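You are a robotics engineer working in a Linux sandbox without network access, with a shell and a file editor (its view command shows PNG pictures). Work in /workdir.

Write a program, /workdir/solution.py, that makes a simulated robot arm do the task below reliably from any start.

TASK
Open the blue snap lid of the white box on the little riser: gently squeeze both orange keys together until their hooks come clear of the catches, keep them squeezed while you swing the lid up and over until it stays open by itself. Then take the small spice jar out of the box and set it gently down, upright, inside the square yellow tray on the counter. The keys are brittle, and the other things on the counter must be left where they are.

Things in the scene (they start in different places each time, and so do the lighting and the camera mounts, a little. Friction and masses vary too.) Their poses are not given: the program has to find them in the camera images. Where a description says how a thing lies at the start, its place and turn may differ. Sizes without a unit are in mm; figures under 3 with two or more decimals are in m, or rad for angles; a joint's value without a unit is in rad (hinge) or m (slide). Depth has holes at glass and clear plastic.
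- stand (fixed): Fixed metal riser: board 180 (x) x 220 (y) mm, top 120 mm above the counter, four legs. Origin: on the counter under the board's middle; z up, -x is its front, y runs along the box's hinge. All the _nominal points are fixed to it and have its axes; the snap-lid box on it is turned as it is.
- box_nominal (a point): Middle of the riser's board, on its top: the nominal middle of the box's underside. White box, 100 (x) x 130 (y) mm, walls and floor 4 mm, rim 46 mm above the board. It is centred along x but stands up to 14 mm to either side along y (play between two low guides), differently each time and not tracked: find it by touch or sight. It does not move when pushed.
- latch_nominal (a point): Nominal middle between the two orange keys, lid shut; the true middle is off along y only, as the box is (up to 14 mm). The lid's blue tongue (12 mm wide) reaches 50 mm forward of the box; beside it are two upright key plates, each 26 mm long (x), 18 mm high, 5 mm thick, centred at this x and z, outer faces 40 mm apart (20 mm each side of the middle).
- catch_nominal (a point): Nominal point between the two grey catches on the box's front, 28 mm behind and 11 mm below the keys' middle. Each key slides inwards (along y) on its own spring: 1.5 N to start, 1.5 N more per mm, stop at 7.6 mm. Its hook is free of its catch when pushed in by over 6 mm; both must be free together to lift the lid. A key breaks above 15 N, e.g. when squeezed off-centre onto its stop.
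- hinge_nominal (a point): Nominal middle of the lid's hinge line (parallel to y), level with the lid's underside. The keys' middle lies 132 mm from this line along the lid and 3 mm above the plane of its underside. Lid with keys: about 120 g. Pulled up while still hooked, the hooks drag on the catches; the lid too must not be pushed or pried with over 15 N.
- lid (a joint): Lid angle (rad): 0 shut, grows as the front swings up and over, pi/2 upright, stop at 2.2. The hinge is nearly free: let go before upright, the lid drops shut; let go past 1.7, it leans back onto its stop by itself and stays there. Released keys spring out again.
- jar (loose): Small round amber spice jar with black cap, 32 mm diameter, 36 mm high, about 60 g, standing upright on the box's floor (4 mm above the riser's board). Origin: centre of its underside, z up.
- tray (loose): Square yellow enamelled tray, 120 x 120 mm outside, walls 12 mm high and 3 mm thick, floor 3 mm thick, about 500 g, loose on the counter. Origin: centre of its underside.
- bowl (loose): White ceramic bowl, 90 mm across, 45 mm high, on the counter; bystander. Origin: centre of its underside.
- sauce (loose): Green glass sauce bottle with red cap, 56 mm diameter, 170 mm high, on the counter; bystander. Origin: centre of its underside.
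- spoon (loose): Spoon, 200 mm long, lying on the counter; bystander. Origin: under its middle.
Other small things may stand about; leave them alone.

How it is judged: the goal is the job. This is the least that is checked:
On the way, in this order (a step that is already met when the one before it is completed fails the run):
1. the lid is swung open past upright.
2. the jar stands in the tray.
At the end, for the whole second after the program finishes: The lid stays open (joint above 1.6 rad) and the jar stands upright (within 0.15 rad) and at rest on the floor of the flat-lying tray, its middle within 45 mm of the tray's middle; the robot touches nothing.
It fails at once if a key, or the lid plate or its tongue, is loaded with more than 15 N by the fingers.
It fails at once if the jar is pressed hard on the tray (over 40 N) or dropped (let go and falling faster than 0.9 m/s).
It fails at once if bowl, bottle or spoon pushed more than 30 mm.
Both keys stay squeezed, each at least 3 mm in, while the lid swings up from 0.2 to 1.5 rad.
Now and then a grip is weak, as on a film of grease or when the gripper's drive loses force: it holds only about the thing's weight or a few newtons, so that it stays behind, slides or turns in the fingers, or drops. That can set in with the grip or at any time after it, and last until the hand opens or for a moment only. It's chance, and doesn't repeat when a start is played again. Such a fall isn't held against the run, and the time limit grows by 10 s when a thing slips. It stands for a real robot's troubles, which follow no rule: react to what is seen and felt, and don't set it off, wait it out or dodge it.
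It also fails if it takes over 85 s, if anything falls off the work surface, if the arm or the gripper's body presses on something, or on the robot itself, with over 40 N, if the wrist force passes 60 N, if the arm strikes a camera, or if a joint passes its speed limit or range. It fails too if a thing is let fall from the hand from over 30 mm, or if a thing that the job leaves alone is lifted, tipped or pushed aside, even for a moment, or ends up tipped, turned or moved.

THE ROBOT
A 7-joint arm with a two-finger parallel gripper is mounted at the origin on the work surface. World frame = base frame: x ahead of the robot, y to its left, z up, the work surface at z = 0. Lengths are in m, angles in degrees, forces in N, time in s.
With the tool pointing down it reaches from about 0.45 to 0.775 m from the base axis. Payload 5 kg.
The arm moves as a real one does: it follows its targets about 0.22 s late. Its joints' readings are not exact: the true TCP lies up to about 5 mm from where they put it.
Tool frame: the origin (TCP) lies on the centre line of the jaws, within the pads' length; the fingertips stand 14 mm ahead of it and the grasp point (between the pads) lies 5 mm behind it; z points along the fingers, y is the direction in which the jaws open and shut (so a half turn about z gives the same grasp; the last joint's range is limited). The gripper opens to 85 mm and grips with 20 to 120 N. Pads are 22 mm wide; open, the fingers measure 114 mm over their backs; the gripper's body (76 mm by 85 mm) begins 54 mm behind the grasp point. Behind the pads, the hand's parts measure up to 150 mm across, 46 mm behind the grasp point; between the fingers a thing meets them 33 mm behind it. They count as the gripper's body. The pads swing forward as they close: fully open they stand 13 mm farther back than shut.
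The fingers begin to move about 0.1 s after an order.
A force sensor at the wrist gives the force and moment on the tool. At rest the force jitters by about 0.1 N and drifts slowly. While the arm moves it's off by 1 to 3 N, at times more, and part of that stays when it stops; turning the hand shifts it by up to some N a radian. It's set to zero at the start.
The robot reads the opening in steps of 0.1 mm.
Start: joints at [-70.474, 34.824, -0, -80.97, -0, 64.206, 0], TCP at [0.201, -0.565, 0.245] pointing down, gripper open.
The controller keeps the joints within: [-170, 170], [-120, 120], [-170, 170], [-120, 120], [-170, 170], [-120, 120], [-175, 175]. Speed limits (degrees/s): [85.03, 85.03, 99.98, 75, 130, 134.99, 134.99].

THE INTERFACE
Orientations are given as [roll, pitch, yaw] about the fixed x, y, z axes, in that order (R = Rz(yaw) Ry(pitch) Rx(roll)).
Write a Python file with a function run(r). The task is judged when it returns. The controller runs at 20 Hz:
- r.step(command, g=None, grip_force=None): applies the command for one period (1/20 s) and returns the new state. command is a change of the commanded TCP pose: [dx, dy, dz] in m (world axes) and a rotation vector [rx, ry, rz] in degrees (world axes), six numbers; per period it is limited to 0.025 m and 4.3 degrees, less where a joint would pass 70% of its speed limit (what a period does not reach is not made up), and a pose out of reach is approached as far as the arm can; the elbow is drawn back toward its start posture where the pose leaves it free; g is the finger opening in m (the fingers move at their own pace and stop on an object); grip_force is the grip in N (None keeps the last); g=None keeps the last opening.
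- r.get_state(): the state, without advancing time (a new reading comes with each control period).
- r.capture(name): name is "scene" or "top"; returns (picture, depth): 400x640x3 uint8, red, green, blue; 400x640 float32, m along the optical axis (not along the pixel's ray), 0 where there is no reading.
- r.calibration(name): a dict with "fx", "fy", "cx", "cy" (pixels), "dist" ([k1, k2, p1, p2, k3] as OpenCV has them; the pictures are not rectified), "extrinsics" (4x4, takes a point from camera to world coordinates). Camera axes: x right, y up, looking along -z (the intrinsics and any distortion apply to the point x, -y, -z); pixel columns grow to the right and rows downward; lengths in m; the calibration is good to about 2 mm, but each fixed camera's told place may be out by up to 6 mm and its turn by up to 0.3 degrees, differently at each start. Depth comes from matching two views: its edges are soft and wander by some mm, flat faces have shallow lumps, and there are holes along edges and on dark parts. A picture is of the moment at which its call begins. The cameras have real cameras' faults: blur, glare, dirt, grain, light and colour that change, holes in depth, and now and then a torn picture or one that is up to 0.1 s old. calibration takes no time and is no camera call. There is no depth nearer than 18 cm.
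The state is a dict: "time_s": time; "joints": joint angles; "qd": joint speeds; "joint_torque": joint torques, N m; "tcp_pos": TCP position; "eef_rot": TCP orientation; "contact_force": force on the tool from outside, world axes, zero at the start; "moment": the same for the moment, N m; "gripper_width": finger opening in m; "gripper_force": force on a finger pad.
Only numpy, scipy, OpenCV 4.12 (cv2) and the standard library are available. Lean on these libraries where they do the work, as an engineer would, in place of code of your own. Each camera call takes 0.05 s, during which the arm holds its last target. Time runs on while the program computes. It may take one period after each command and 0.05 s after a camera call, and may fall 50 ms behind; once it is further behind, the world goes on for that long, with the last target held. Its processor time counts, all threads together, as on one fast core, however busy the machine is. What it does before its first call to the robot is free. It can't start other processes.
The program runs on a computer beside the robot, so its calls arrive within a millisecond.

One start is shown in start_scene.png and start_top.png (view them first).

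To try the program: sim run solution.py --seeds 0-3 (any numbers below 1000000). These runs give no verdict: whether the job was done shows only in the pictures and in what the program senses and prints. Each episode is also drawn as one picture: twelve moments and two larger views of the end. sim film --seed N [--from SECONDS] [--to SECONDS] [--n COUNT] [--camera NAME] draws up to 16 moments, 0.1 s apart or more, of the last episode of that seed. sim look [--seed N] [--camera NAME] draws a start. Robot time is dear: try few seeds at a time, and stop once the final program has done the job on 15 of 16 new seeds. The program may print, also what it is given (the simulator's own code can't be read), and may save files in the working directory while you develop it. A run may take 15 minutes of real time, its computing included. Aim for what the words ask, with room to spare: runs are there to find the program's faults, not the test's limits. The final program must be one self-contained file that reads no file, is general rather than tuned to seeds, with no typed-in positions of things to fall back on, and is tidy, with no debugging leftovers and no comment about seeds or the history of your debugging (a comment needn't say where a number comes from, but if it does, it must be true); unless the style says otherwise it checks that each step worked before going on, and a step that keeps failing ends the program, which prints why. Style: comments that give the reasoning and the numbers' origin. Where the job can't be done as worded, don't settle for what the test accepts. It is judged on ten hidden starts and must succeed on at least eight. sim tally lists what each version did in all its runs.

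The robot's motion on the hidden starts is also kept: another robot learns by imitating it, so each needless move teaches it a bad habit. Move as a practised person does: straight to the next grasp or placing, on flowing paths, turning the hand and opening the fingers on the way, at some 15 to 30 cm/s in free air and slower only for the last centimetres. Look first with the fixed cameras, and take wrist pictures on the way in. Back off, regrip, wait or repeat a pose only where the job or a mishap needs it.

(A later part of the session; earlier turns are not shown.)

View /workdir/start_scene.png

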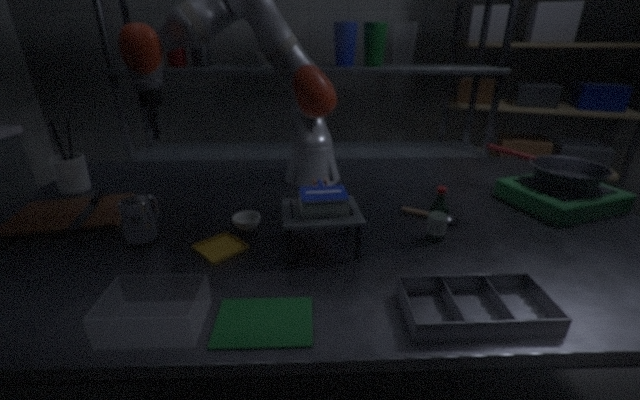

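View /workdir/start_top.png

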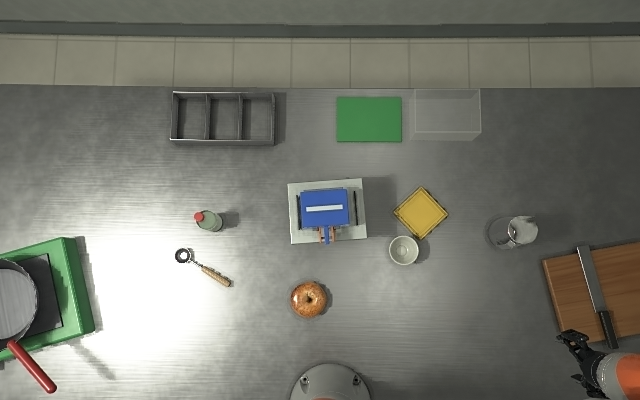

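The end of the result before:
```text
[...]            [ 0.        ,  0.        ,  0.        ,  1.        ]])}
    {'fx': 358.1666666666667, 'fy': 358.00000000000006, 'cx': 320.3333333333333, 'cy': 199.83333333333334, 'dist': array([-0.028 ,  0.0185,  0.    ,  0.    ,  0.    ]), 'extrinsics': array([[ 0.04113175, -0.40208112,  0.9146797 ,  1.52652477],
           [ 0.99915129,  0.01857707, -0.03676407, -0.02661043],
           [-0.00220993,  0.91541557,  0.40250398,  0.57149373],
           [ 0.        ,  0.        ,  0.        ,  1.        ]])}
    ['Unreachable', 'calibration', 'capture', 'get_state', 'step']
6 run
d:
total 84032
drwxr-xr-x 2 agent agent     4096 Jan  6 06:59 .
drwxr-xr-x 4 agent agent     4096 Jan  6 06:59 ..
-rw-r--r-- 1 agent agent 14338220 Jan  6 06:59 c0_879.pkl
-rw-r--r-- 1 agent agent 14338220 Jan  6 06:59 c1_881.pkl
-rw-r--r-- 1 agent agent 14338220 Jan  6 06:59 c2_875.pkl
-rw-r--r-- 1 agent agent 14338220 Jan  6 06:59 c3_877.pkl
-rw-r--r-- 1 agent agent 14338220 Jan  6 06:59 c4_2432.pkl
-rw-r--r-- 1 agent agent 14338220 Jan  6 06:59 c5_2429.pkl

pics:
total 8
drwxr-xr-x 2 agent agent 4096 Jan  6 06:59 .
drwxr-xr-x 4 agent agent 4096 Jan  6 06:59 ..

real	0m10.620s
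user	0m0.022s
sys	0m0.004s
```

```bash
cd /workdir; cat > v.py <<'E'
import pickle,glob,cv2,numpy as np
rows=[];rows2=[]
for f in sorted(glob.glob('d/c*.pkl')):
    o=pickle.load(open(f,'rb'))
    print(f,o['top_cal']['extrinsics'][:3,3])
    im,d=o['top'][0]
    c=im[140:290,240:420]; dd=d[140:290,240:420]
    dv=cv2.applyColorMap(np.clip((1.32-dd)/0.25*255,0,255).astype('u1'),cv2.COLORMAP_TURBO); dv[dd==0]=0
    rows.append(cv2.resize(np.hstack([c[...,::-1],dv]),None,fx=2.7,fy=2.7,interpolation=cv2.INTER_CUBIC))
    rows2.append(np.hstack([im[...,::-1],o['scene'][0][0][...,::-1]]))
cv2.imwrite('a.png',np.hstack([np.vstack(rows[:3]),np.vstack(rows[3:])]))
cv2.imwrite('b.png',np.vstack(rows2))
E
python3 v.py
```

View /workdir/a.png

View /workdir/b.png

```text
d/c0_879.pkl [0.37847632 0.01280114 1.2494558 ]
d/c1_881.pkl [0.40738147 0.00928597 1.28236575]
d/c2_875.pkl [0.38129783 0.02078384 1.26632196]
d/c3_877.pkl [0.38065738 0.04145981 1.24820968]
d/c4_2432.pkl [0.38449679 0.02051247 1.27967934]
d/c5_2429.pkl [0.39734699 0.01228432 1.27199485]
```

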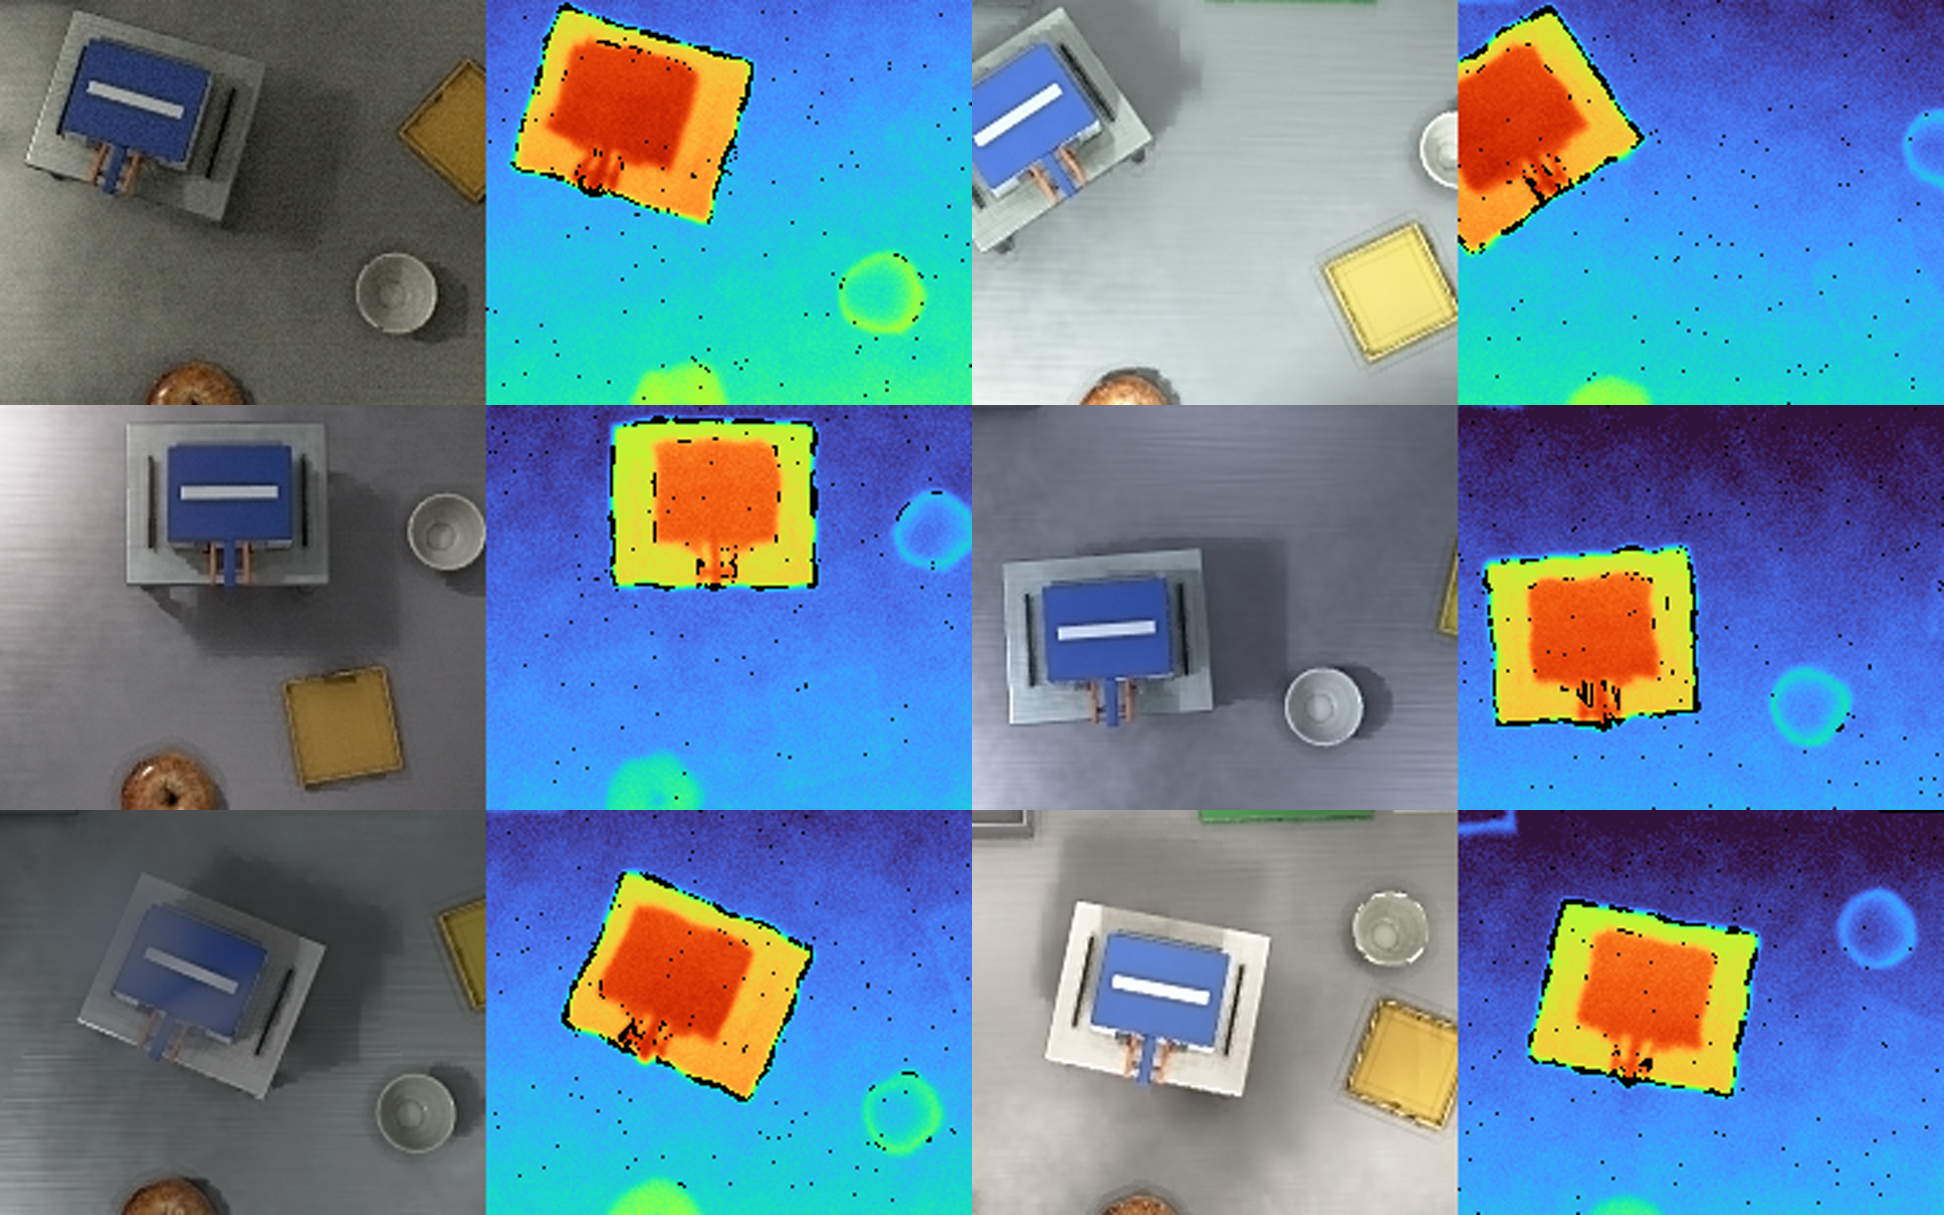

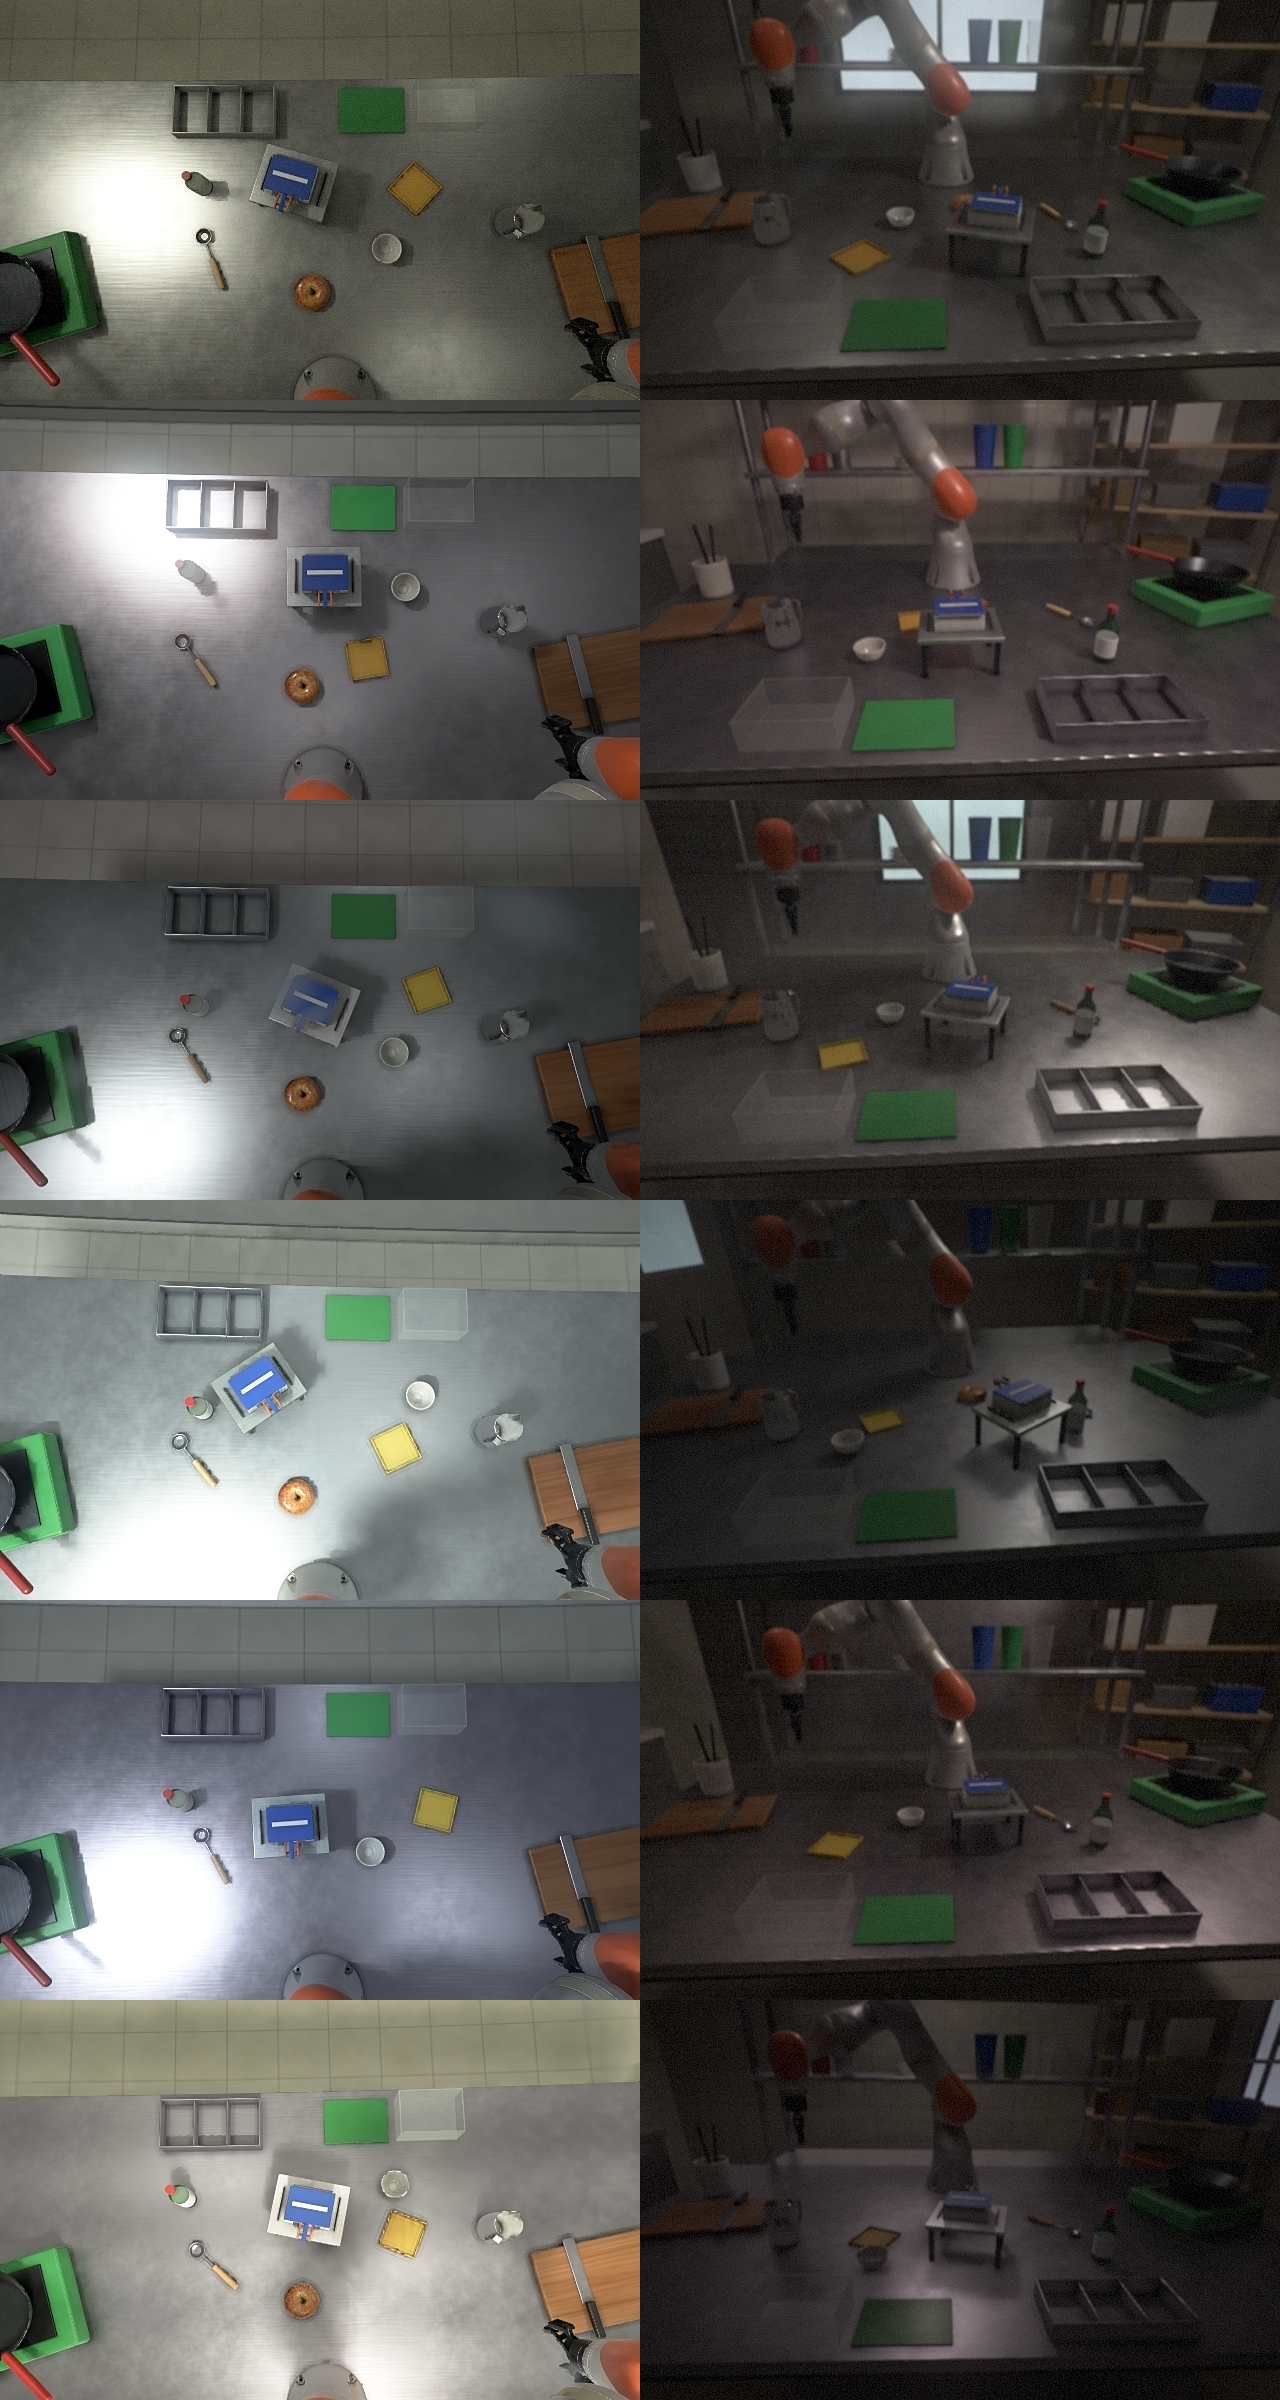

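```bash
cd /workdir; cat > v2.py <<'E'
import pickle,glob,cv2,numpy as np
def rays(c):
    K=np.array([[c['fx'],0,c['cx']],[0,c['fy'],c['cy']],[0,0,1]])
    u,v=np.meshgrid(np.arange(640.),np.arange(400.))
    n=cv2.undistortPoints(np.stack([u,v],-1).reshape(-1,1,2),K,c['dist']).reshape(400,640,2)
    return np.dstack([n[...,0],-n[...,1],-np.ones((400,640))]),K
def proj(c,K,P):
    T=c['extrinsics'];q=(P-T[:3,3])@T[:3,:3]*[1,-1,-1]
    return cv2.projectPoints(q.reshape(-1,3),np.zeros(3),np.zeros(3),K,c['dist'])[0].reshape(P.shape[:-1]+(2,)).astype('f4')
if __name__=="__main__":
  rows=[];orth=[];bases=[]
  for f in sorted(glob.glob('d/c*.pkl')):
    o=pickle.load(open(f,'rb'));row=[]
    for n in('top','scene'):
        c=o[n+'_cal'];R,K=rays(c);T=c['extrinsics']
        D=np.array([x[1] for x in o[n]]);D[D==0]=np.nan;d=np.nanmedian(D,0)
        P=(R*d[...,None])@T[:3,:3].T+T[:3,3]
        m=(abs(P[...,2])<.025)&(P[...,0]>0)&(P[...,0]<.9)&(abs(P[...,1])<.7)
        Q=P[m]
        for i in range(4):
            A=np.c_[Q[:,0]-.6,Q[:,1],np.ones(len(Q))];w=np.linalg.lstsq(A,Q[:,2],rcond=None)[0];e=Q[:,2]-A@w;Q=Q[abs(e)<2.5*e.std()]
        print(f,n,'tilt',np.degrees(w[:2]).round(2),'z',(w[2]*1e3).round(1),'sd',(e.std()*1e3).round(1), 'temporal',np.nanmedian(np.nanstd(D,0)[m]))
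        e=P[...,2]-(w[0]*(P[...,0]-.6)+w[1]*P[...,1]+w[2])
        row.append(cv2.applyColorMap(np.clip(np.nan_to_num(e)/.008*128+128,0,255).astype('u1'),cv2.COLORMAP_TURBO))
        if n=='top':
            im=np.mean([x[0] for x in o[n]],0).astype('f4')
            b=(im[...,2]>1.4*im[...,0])&(P[...,2]>.15)&(P[...,2]<.19)
            cc=np.median(P[b],0);print('   lid',cc.round(4),np.median(e[b]))
            x,y=np.meshgrid(np.arange(.13,-.13,-.0005),np.arange(.13,-.13,-.0005),indexing='ij')
            uv=proj(c,K,np.dstack([x+cc[0],y+cc[1],0*x+cc[2]]))
            t=cv2.remap(im,uv,None,cv2.INTER_CUBIC);orth.append(np.clip(t/np.percentile(t,99)*255,0,255)[...,::-1])
    rows.append(np.hstack(row))
  cv2.imwrite('b.png',np.vstack(rows[:4]))
  cv2.imwrite('a.png',np.vstack([np.hstack(orth[:3]),np.hstack(orth[3:])]))
E
python3 v2.py 2>&1 | grep -v -i warn
```

View /workdir/a.png

View /workdir/b.png

```text
  D=np.array([x[1] for x in o[n]]);D[D==0]=np.nan;d=np.nanmedian(D,0)
  var = nanvar(a, axis=axis, dtype=dtype, out=out, ddof=ddof,
d/c0_879.pkl top tilt [0.06 0.06] z 2.2 sd 1.9 temporal 0.002030688
   lid [0.6301 0.1265 0.1736] 0.1711966590646858
d/c0_879.pkl scene tilt [0.06 0.24] z 2.1 sd 2.3 temporal 0.0022088091
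d/c1_881.pkl top tilt [-0.07 -0.24] z 4.4 sd 2.0 temporal 0.0021115073
   lid [ 0.6298 -0.001   0.1756] 0.1712432757416184
d/c1_881.pkl scene tilt [ 0.16 -0.08] z -2.2 sd 2.2 temporal 0.0022848703
d/c2_875.pkl top tilt [-0.07 -0.03] z 4.7 sd 1.9 temporal 0.0020617698
   lid [0.5769 0.0396 0.1756] 0.17087759433935218
d/c2_875.pkl scene tilt [0.05 0.24] z 4.9 sd 2.2 temporal 0.0023063915
d/c3_877.pkl top tilt [0.02 0.25] z -8.9 sd 2.0 temporal 0.0020652004
   lid [0.6241 0.1846 0.1639] 0.17194875904069068
d/c3_877.pkl scene tilt [0.21 0.1 ] z -1.2 sd 2.1 temporal 0.002233181
d/c4_2432.pkl top tilt [ 0.01 -0.01] z -1.9 sd 2.0 temporal 0.0021242504
   lid [0.5017 0.0918 0.1694] 0.1713289842273846
d/c4_2432.pkl scene tilt [ 0.07 -0.13] z 4.6 sd 2.0 temporal 0.0023636664
d/c5_2429.pkl top tilt [-0.02  0.06] z -6.0 sd 2.0 temporal 0.0021084144
   lid [0.5736 0.0388 0.1654] 0.17129856187011475
d/c5_2429.pkl scene tilt [-0.1  -0.03] z 6.7 sd 2.2 temporal 0.0023247665
```

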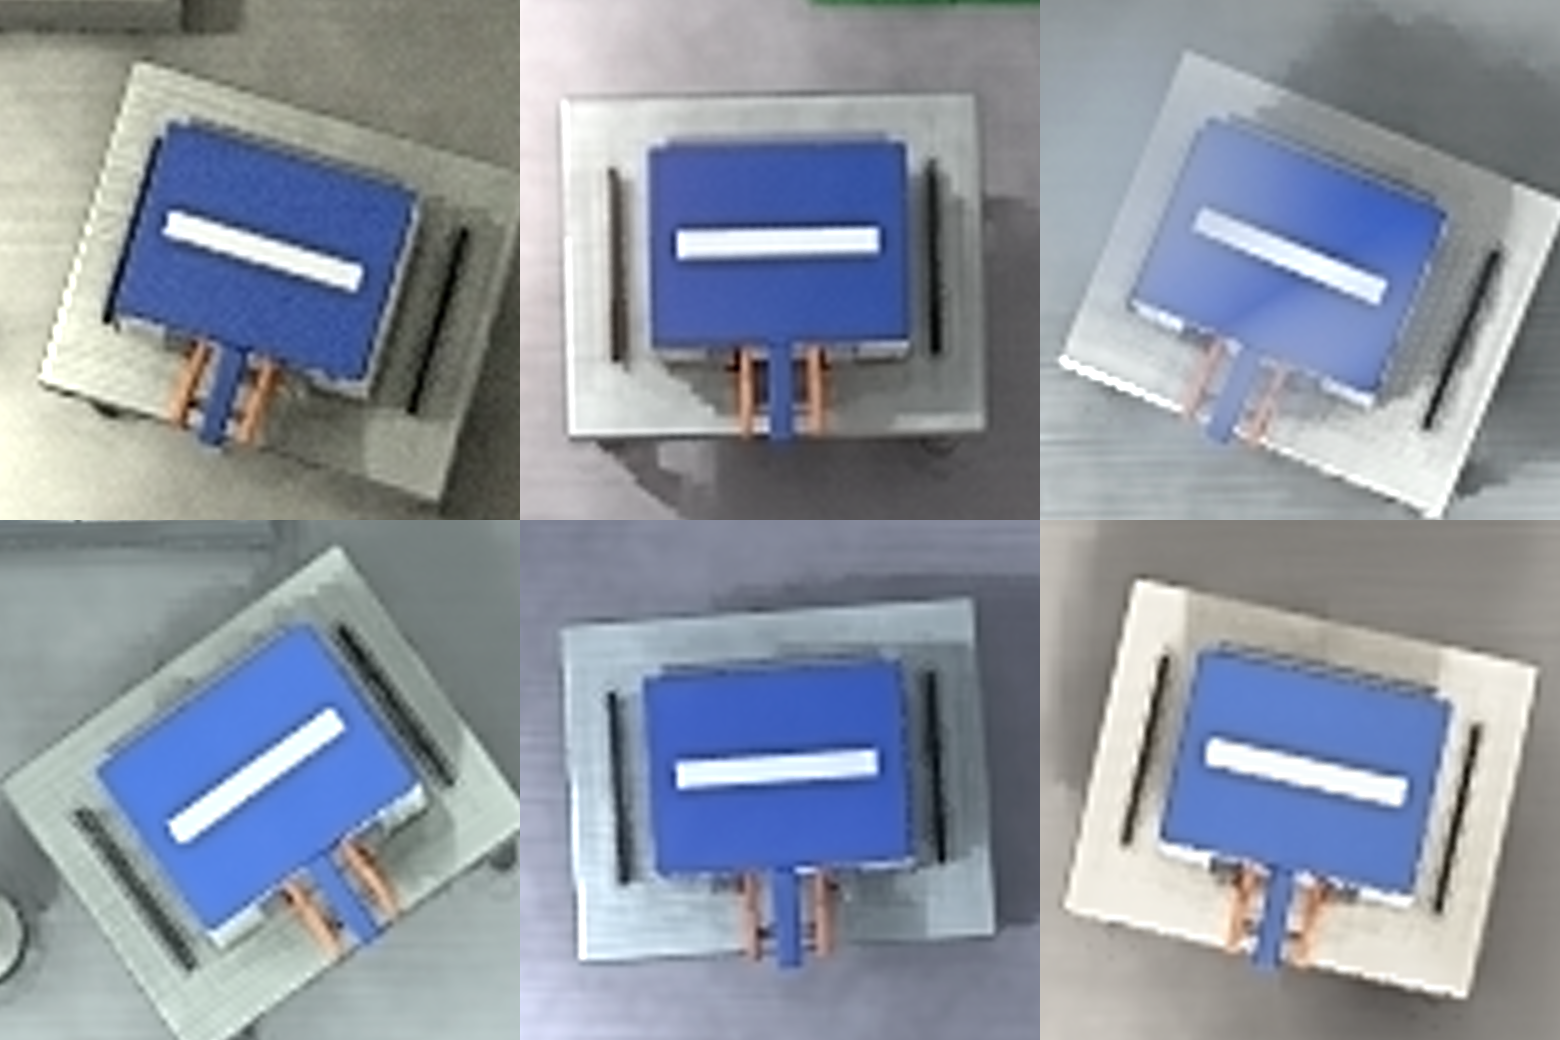

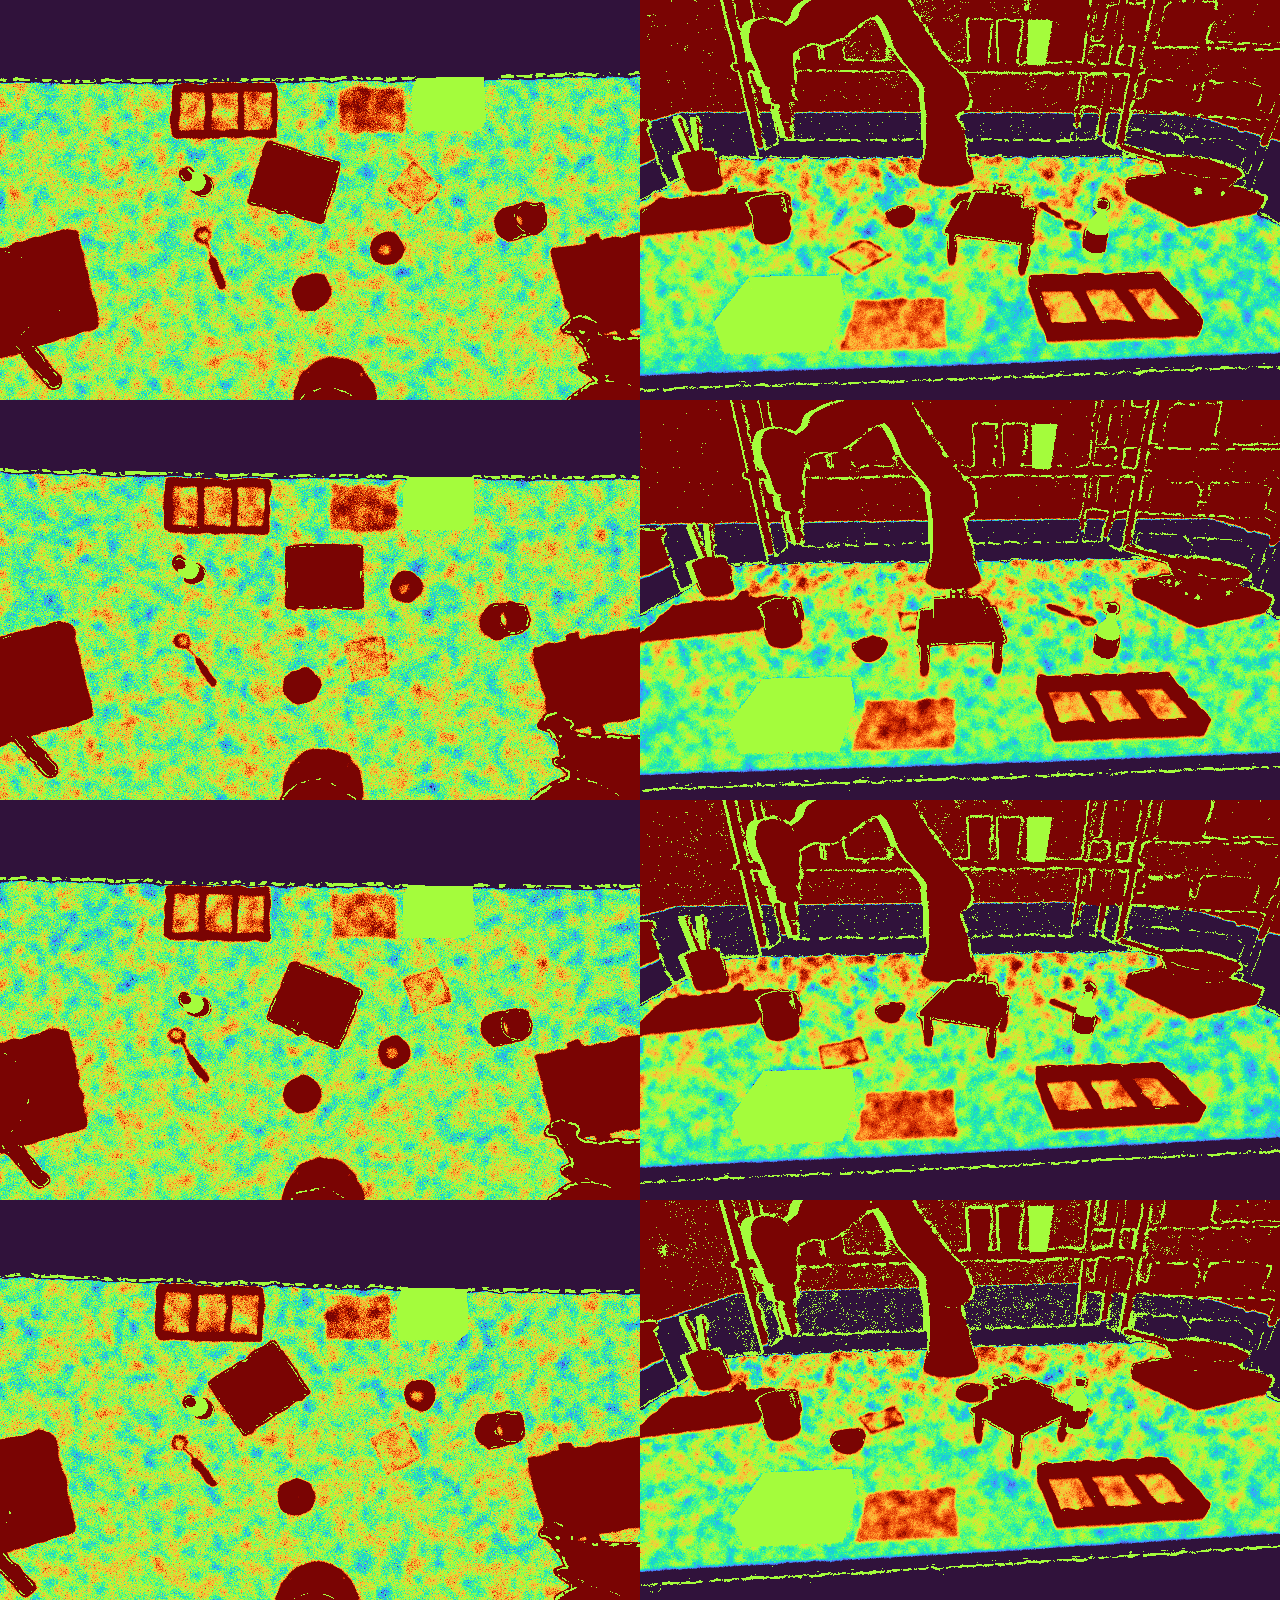

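```bash
cd /workdir; cat > v3.py <<'E'
import pickle,glob,cv2,numpy as np,warnings
warnings.simplefilter('ignore')
from v2 import rays,proj
from scipy.spatial.transform import Rotation as Ro
from scipy.optimize import least_squares
def level(o,n):
    c=dict(o[n+'_cal']);R,K=rays(c);T=c['extrinsics'].copy()
    D=np.array([x[1] for x in o[n]]);D[D==0]=np.nan;d=np.nanmedian(D,0)
    P=(R*d[...,None])@T[:3,:3].T+T[:3,3]
    m=(abs(P[...,2])<.025)&(P[...,0]>0)&(P[...,0]<.9)&(abs(P[...,1])<.7)
    Q=P[m]
    for i in range(4):
        A=np.c_[Q[:,0],Q[:,1],np.ones(len(Q))];w=np.linalg.lstsq(A,Q[:,2],rcond=None)[0];e=Q[:,2]-A@w;Q=Q[abs(e)<2.5*e.std()]
    T[:3,:3]=Ro.from_rotvec([-w[1],w[0],0]).as_matrix()@T[:3,:3]; T[2,3]-=w@[T[0,3],T[1,3],1]
    c['extrinsics']=T
    return c,K,(R*d[...,None])@T[:3,:3].T+T[:3,3],np.mean([x[0] for x in o[n]],0).astype('f4')
if __name__=="__main__":
  orth=[];prof=[]
  for f in sorted(glob.glob('d/c*.pkl')):
    o=pickle.load(open(f,'rb'))
    for n in('top','scene'):
        c,K,P,im=level(o,n)
        r=np.hypot(P[...,0],P[...,1])
        m=(r<.16)&(P[...,2]>.005)&(P[...,2]<.2)
        Q=P[m]
        g=np.zeros((400,320,3),'u1')
        for q in Q: cv2.circle(g,(int(np.hypot(*q[:2])*2000),int(400-q[2]*2000)),1,(255,255,0) if abs(q[1])<.04 else (0,0,255),-1)
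        prof.append(g)
        b=(abs(P[...,2]-.121)<.004)&(P[...,0]>.35)&(abs(P[...,1])<.35)
        if n=='top':
            x,y=np.meshgrid(np.arange(.2,-.05,-.0005),np.arange(.15,-.15,-.0005),indexing='ij')
            t=cv2.remap(im,proj(c,K,np.dstack([x,y,0*x+.02])),None,cv2.INTER_CUBIC);orth.append(np.clip(t/np.percentile(t,99)*255,0,255)[...,::-1])
  cv2.imwrite('a.png',np.vstack([np.hstack(orth[:3]),np.hstack(orth[3:])]))
  cv2.imwrite('b.png',np.vstack([np.hstack(prof[::2]),np.hstack(prof[1::2])]))
E
python3 v3.py
```

View /workdir/a.png

View /workdir/b.png

```text
[ WARN:0@1.964] global loadsave.cpp:1063 imwrite_ Unsupported depth image for selected encoder is fallbacked to CV_8U.
```

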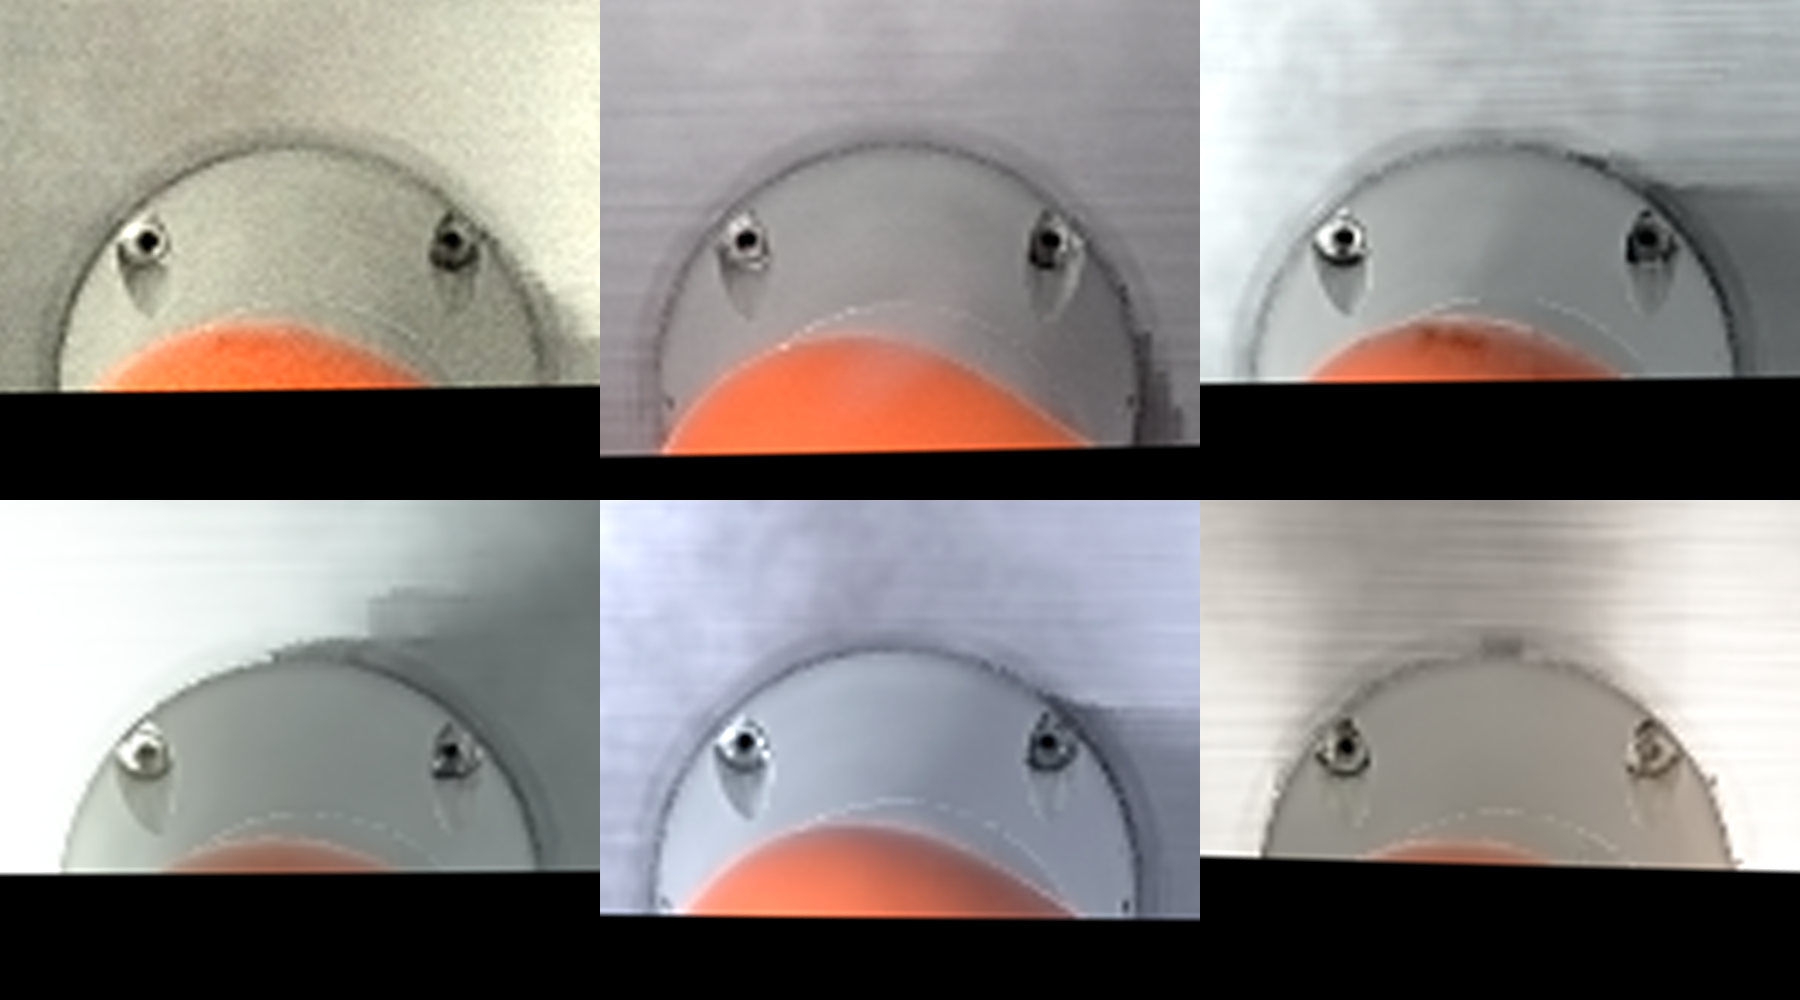

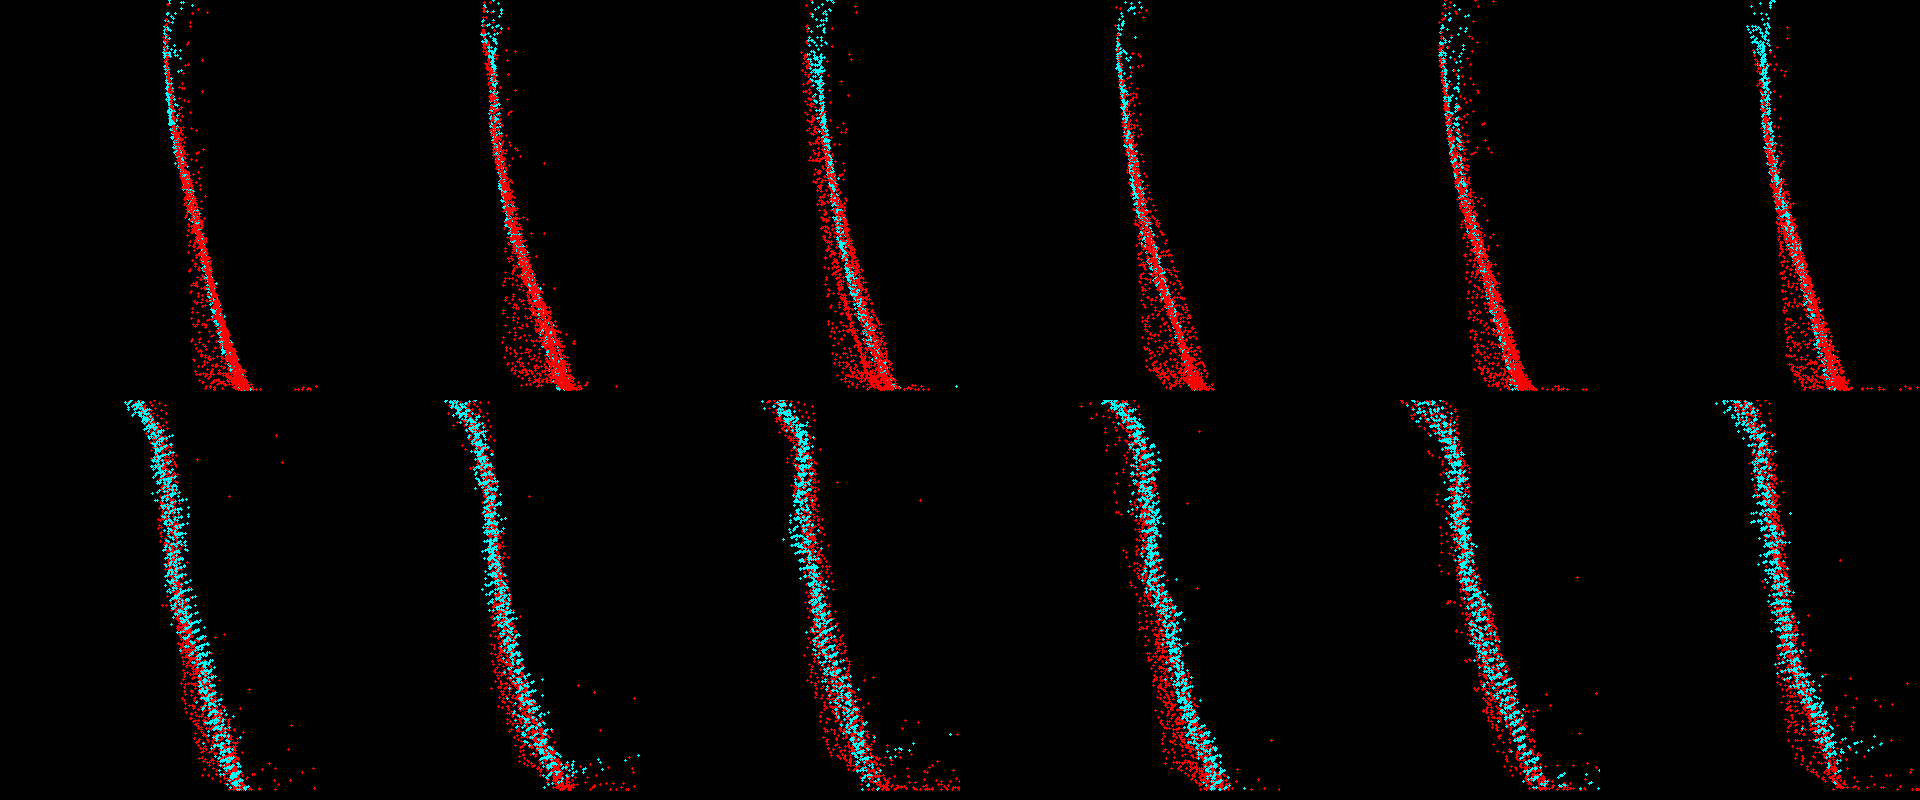

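```bash
cd /workdir; cat > v4.py <<'E'
from v3 import *
def ortho(c,K,im,o,yaw,z,half,res):
    a=np.arange(-half,half+res/2,res);u,v=np.meshgrid(a,a)
    cs,sn=np.cos(yaw),np.sin(yaw)
    return cv2.remap(im,proj(c,K,np.dstack([o[0]+cs*u-sn*v,o[1]+sn*u+cs*v,0*u+z])),None,cv2.INTER_LINEAR),u,v
for f in sorted(glob.glob('d/c*.pkl')):
    o=pickle.load(open(f,'rb'))
    for n in('top','scene'):
        c,K,P,im=level(o,n)
        r=np.hypot(P[...,0],P[...,1])
        Q=P[(r<.135)&(P[...,2]>.025)&(P[...,2]<.10)&(P[...,0]>.02)]
        s=least_squares(lambda p:np.hypot(Q[:,0]-p[0],Q[:,1]-p[1])-(p[2]-p[3]*Q[:,2]),[0,0,.12,.28],loss='cauchy',f_scale=.001).x
        s2=least_squares(lambda p:np.hypot(Q[:,0]-p[0],Q[:,1]-p[1])-(.12-.27*Q[:,2]),[0,0],loss='cauchy',f_scale=.001).x
        print(n,len(Q),(s*1e3).round(1),(s2*1e3).round(1))
        blue=(im[...,2]-im[...,0])/(im.sum(2)+20)
        m=(abs(P[...,2]-.171)<.012)&(P[...,0]>.35)&(P[...,0]<.85)&(abs(P[...,1])<.4)&(blue>.08)
        cc=np.median(P[m],0)[:2]
        if n=='top':
            X=P[m][:,:2];X=X[np.linalg.norm(X-cc,axis=1)<.11]
            b=(abs(P[...,2]-.12)<.006)&(np.linalg.norm(P[...,:2]-cc,axis=2)<.18)
            rc=cv2.minAreaRect(P[b][:,:2].astype('f4'));yaw=np.radians((rc[2]+45)%90-45);print('  board',np.round(rc[0],4),np.round(rc[1],3),np.degrees(yaw))
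            yaw0=yaw
            y=(im[...,:2].min(2)-im[...,2])/(im.sum(2)+20);mm=((y>.12)&(abs(P[...,2])<.02)).astype('u1')
            k,l,st,_=cv2.connectedComponentsWithStats(mm);i=1+st[1:,4].argmax();t=np.mean(P[l==i],0);print('  tray',t.round(3),np.hypot(*t[:2]).round(3),st[i,4])
        for name,F in(('blue',blue),('B-R',im[...,2]-im[...,0]),('label',-im[...,0])):
          yaw=yaw0;c0=cc.copy()
          try:
           for it in range(2):
            t,u,v=ortho(c,K,F,c0,yaw,.171,.11,.001)
            box=lambda a,lo,hi:np.clip((a-lo)/.001+.5,0,1)*np.clip((hi-a)/.001+.5,0,1)
            M=box(u,-.05,.05)*box(v,-.065,.065)-box(u,-.007,.007)*box(v,-.05,.05)+box(u,-.1,-.05)*box(v,-.006,.006)
            M=cv2.GaussianBlur(M.astype('f4'),(0,0),2)
            mask=np.ones(M.shape,'u1') if name!='label' or it==0 else ((abs(u)<.025)&(abs(v)<.058)).astype('u1')
            if name=='label' and it==0:t=ortho(c,K,blue,c0,yaw,.171,.11,.001)[0]
            sc,W=cv2.findTransformECC(M,t,np.eye(2,3,dtype='f4'),cv2.MOTION_EUCLIDEAN,(3,40,1e-5),mask,5)
            d=(W@[110,110,1]-110)*.001;c0=c0+np.array([[np.cos(yaw),-np.sin(yaw)],[np.sin(yaw),np.cos(yaw)]])@d;yaw+=np.arctan2(W[1,0],W[0,0])
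           print('     ',name,round(sc,3),(c0*1e3).round(1),((c0-s2)*1e3).round(1),np.degrees(yaw).round(2))
          except Exception as e: print('fail')
E
python3 v4.py
```

```text
top 1011 [ -1.1   0.5 120.9 248.1] [1.6 0.3]
  board [0.6282 0.118 ] [0.214 0.177] -17.750045776367188
  tray [ 0.632 -0.253  0.003] 0.681 1576
      blue 0.975 [633.5 123.7] [631.9 123.4] -16.15
      B-R 0.972 [633.4 123.3] [631.8 123.1] -16.45
      label 0.984 [633.7 123.9] [632.2 123.7] -16.46
scene 880 [  1.5  -0.7 119.  309.2] [-2.4 -0.2]
      blue 0.849 [629.3 124.6] [631.7 124.8] -15.56
      B-R 0.836 [629.9 124.9] [632.3 125.1] -15.53
      label 0.894 [624.1 124. ] [626.4 124.2] -16.86
top 1074 [  1.3   1.  123.4 323.2] [1.2 1.4]
  board [0.6367 0.0059] [0.175 0.211] 0.7514670491218567
  tray [ 0.4   -0.132  0.003] 0.421 1326
      blue 0.969 [639.9   4. ] [638.7   2.5] 0.77
      B-R 0.968 [640.2   4.6] [639.    3.1] 0.92
      label 0.982 [640.4   5.5] [639.1   4. ] 1.24
scene 847 [  2.1  -2.6 115.2 283.3] [-4.8 -1.8]
      blue 0.859 [637.2   4.1] [642.    5.9] 2.72
      B-R 0.853 [637.7   4.8] [642.4   6.6] 3.67
      label 0.871 [632.    4.2] [636.8   6. ] 2.7
top 1042 [  4.6   5.1 119.4 277.7] [3.2 5.1]
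  board [0.5726 0.036 ] [0.213 0.18 ] -21.43640899658203
  tray [ 0.645 -0.324  0.003] 0.721 1348
      blue 0.902 [580.6  43.8] [577.3  38.7] -22.32
      B-R 0.929 [580.5  44.5] [577.2  39.4] -22.38
      label 0.919 [580.2  45. ] [577.   39.9] -22.33
scene 851 [ -4.2  -2.3 121.1 308.7] [-5.9 -2.3]
      blue 0.9 [576.9  41. ] [582.8  43.3] -21.97
      B-R 0.907 [576.9  41.5] [582.8  43.8] -21.79
      label 0.869 [569.8  42.7] [575.7  45. ] -22.81
top 1065 [ -0.3   0.  119.2 299.5] [-2.8  1.1]
  board [0.6252 0.1825] [0.174 0.213] 35.737178802490234
  tray [ 0.462 -0.24   0.003] 0.521 1346
      blue 0.98 [626.2 181.8] [629.  180.8] 35.35
      B-R 0.978 [625.8 182.2] [628.7 181.1] 35.4
      label 0.989 [626.  182.2] [628.9 181.1] 35.38
scene 882 [ 12.9  -1.4 113.7 248.4] [ 7.3 -2.1]
      blue 0.702 [638.8 173.5] [631.5 175.5] 30.15
      B-R 0.764 [636.8 175.7] [629.5 177.8] 31.98
fail
top 1030 [ -2.4   2.1 122.9 286.1] [-0.2  2.3]
  board [0.5053 0.0943] [0.176 0.212] 5.350513935089111
  tray [ 0.567 -0.367  0.003] 0.675 1262
      blue 0.979 [507.7  92.8] [507.9  90.5] 3.59
      B-R 0.969 [507.5  94. ] [507.7  91.7] 3.77
      label 0.981 [507.4  94.1] [507.6  91.9] 3.73
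scene 794 [  7.3  -5.9 120.7 294.9] [ 6.1 -5.8]
      blue 0.882 [512.3  91.2] [506.1  96.9] 4.67
      B-R 0.896 [512.6  91. ] [506.5  96.7] 4.38
      label 0.798 [505.2  91.3] [499.1  97.1] 4.57
top 1035 [ -2.9   0.5 122.3 291.1] [-1.7  0.5]
  board [0.5786 0.0387] [0.212 0.174] -12.824440002441406
  tray [ 0.509 -0.256  0.003] 0.57 1343
      blue 0.98 [578.2  35. ] [580.   34.5] -12.19
      B-R 0.976 [578.1  34.9] [579.9  34.4] -12.18
      label 0.989 [577.9  34.8] [579.6  34.4] -12.31
scene 810 [  2.   -0.8 119.2 328.3] [-3.4 -1.2]
      blue 0.845 [578.4  35.5] [581.8  36.7] -12.23
      B-R 0.879 [578.1  35.6] [581.5  36.8] -12.07
fail
```

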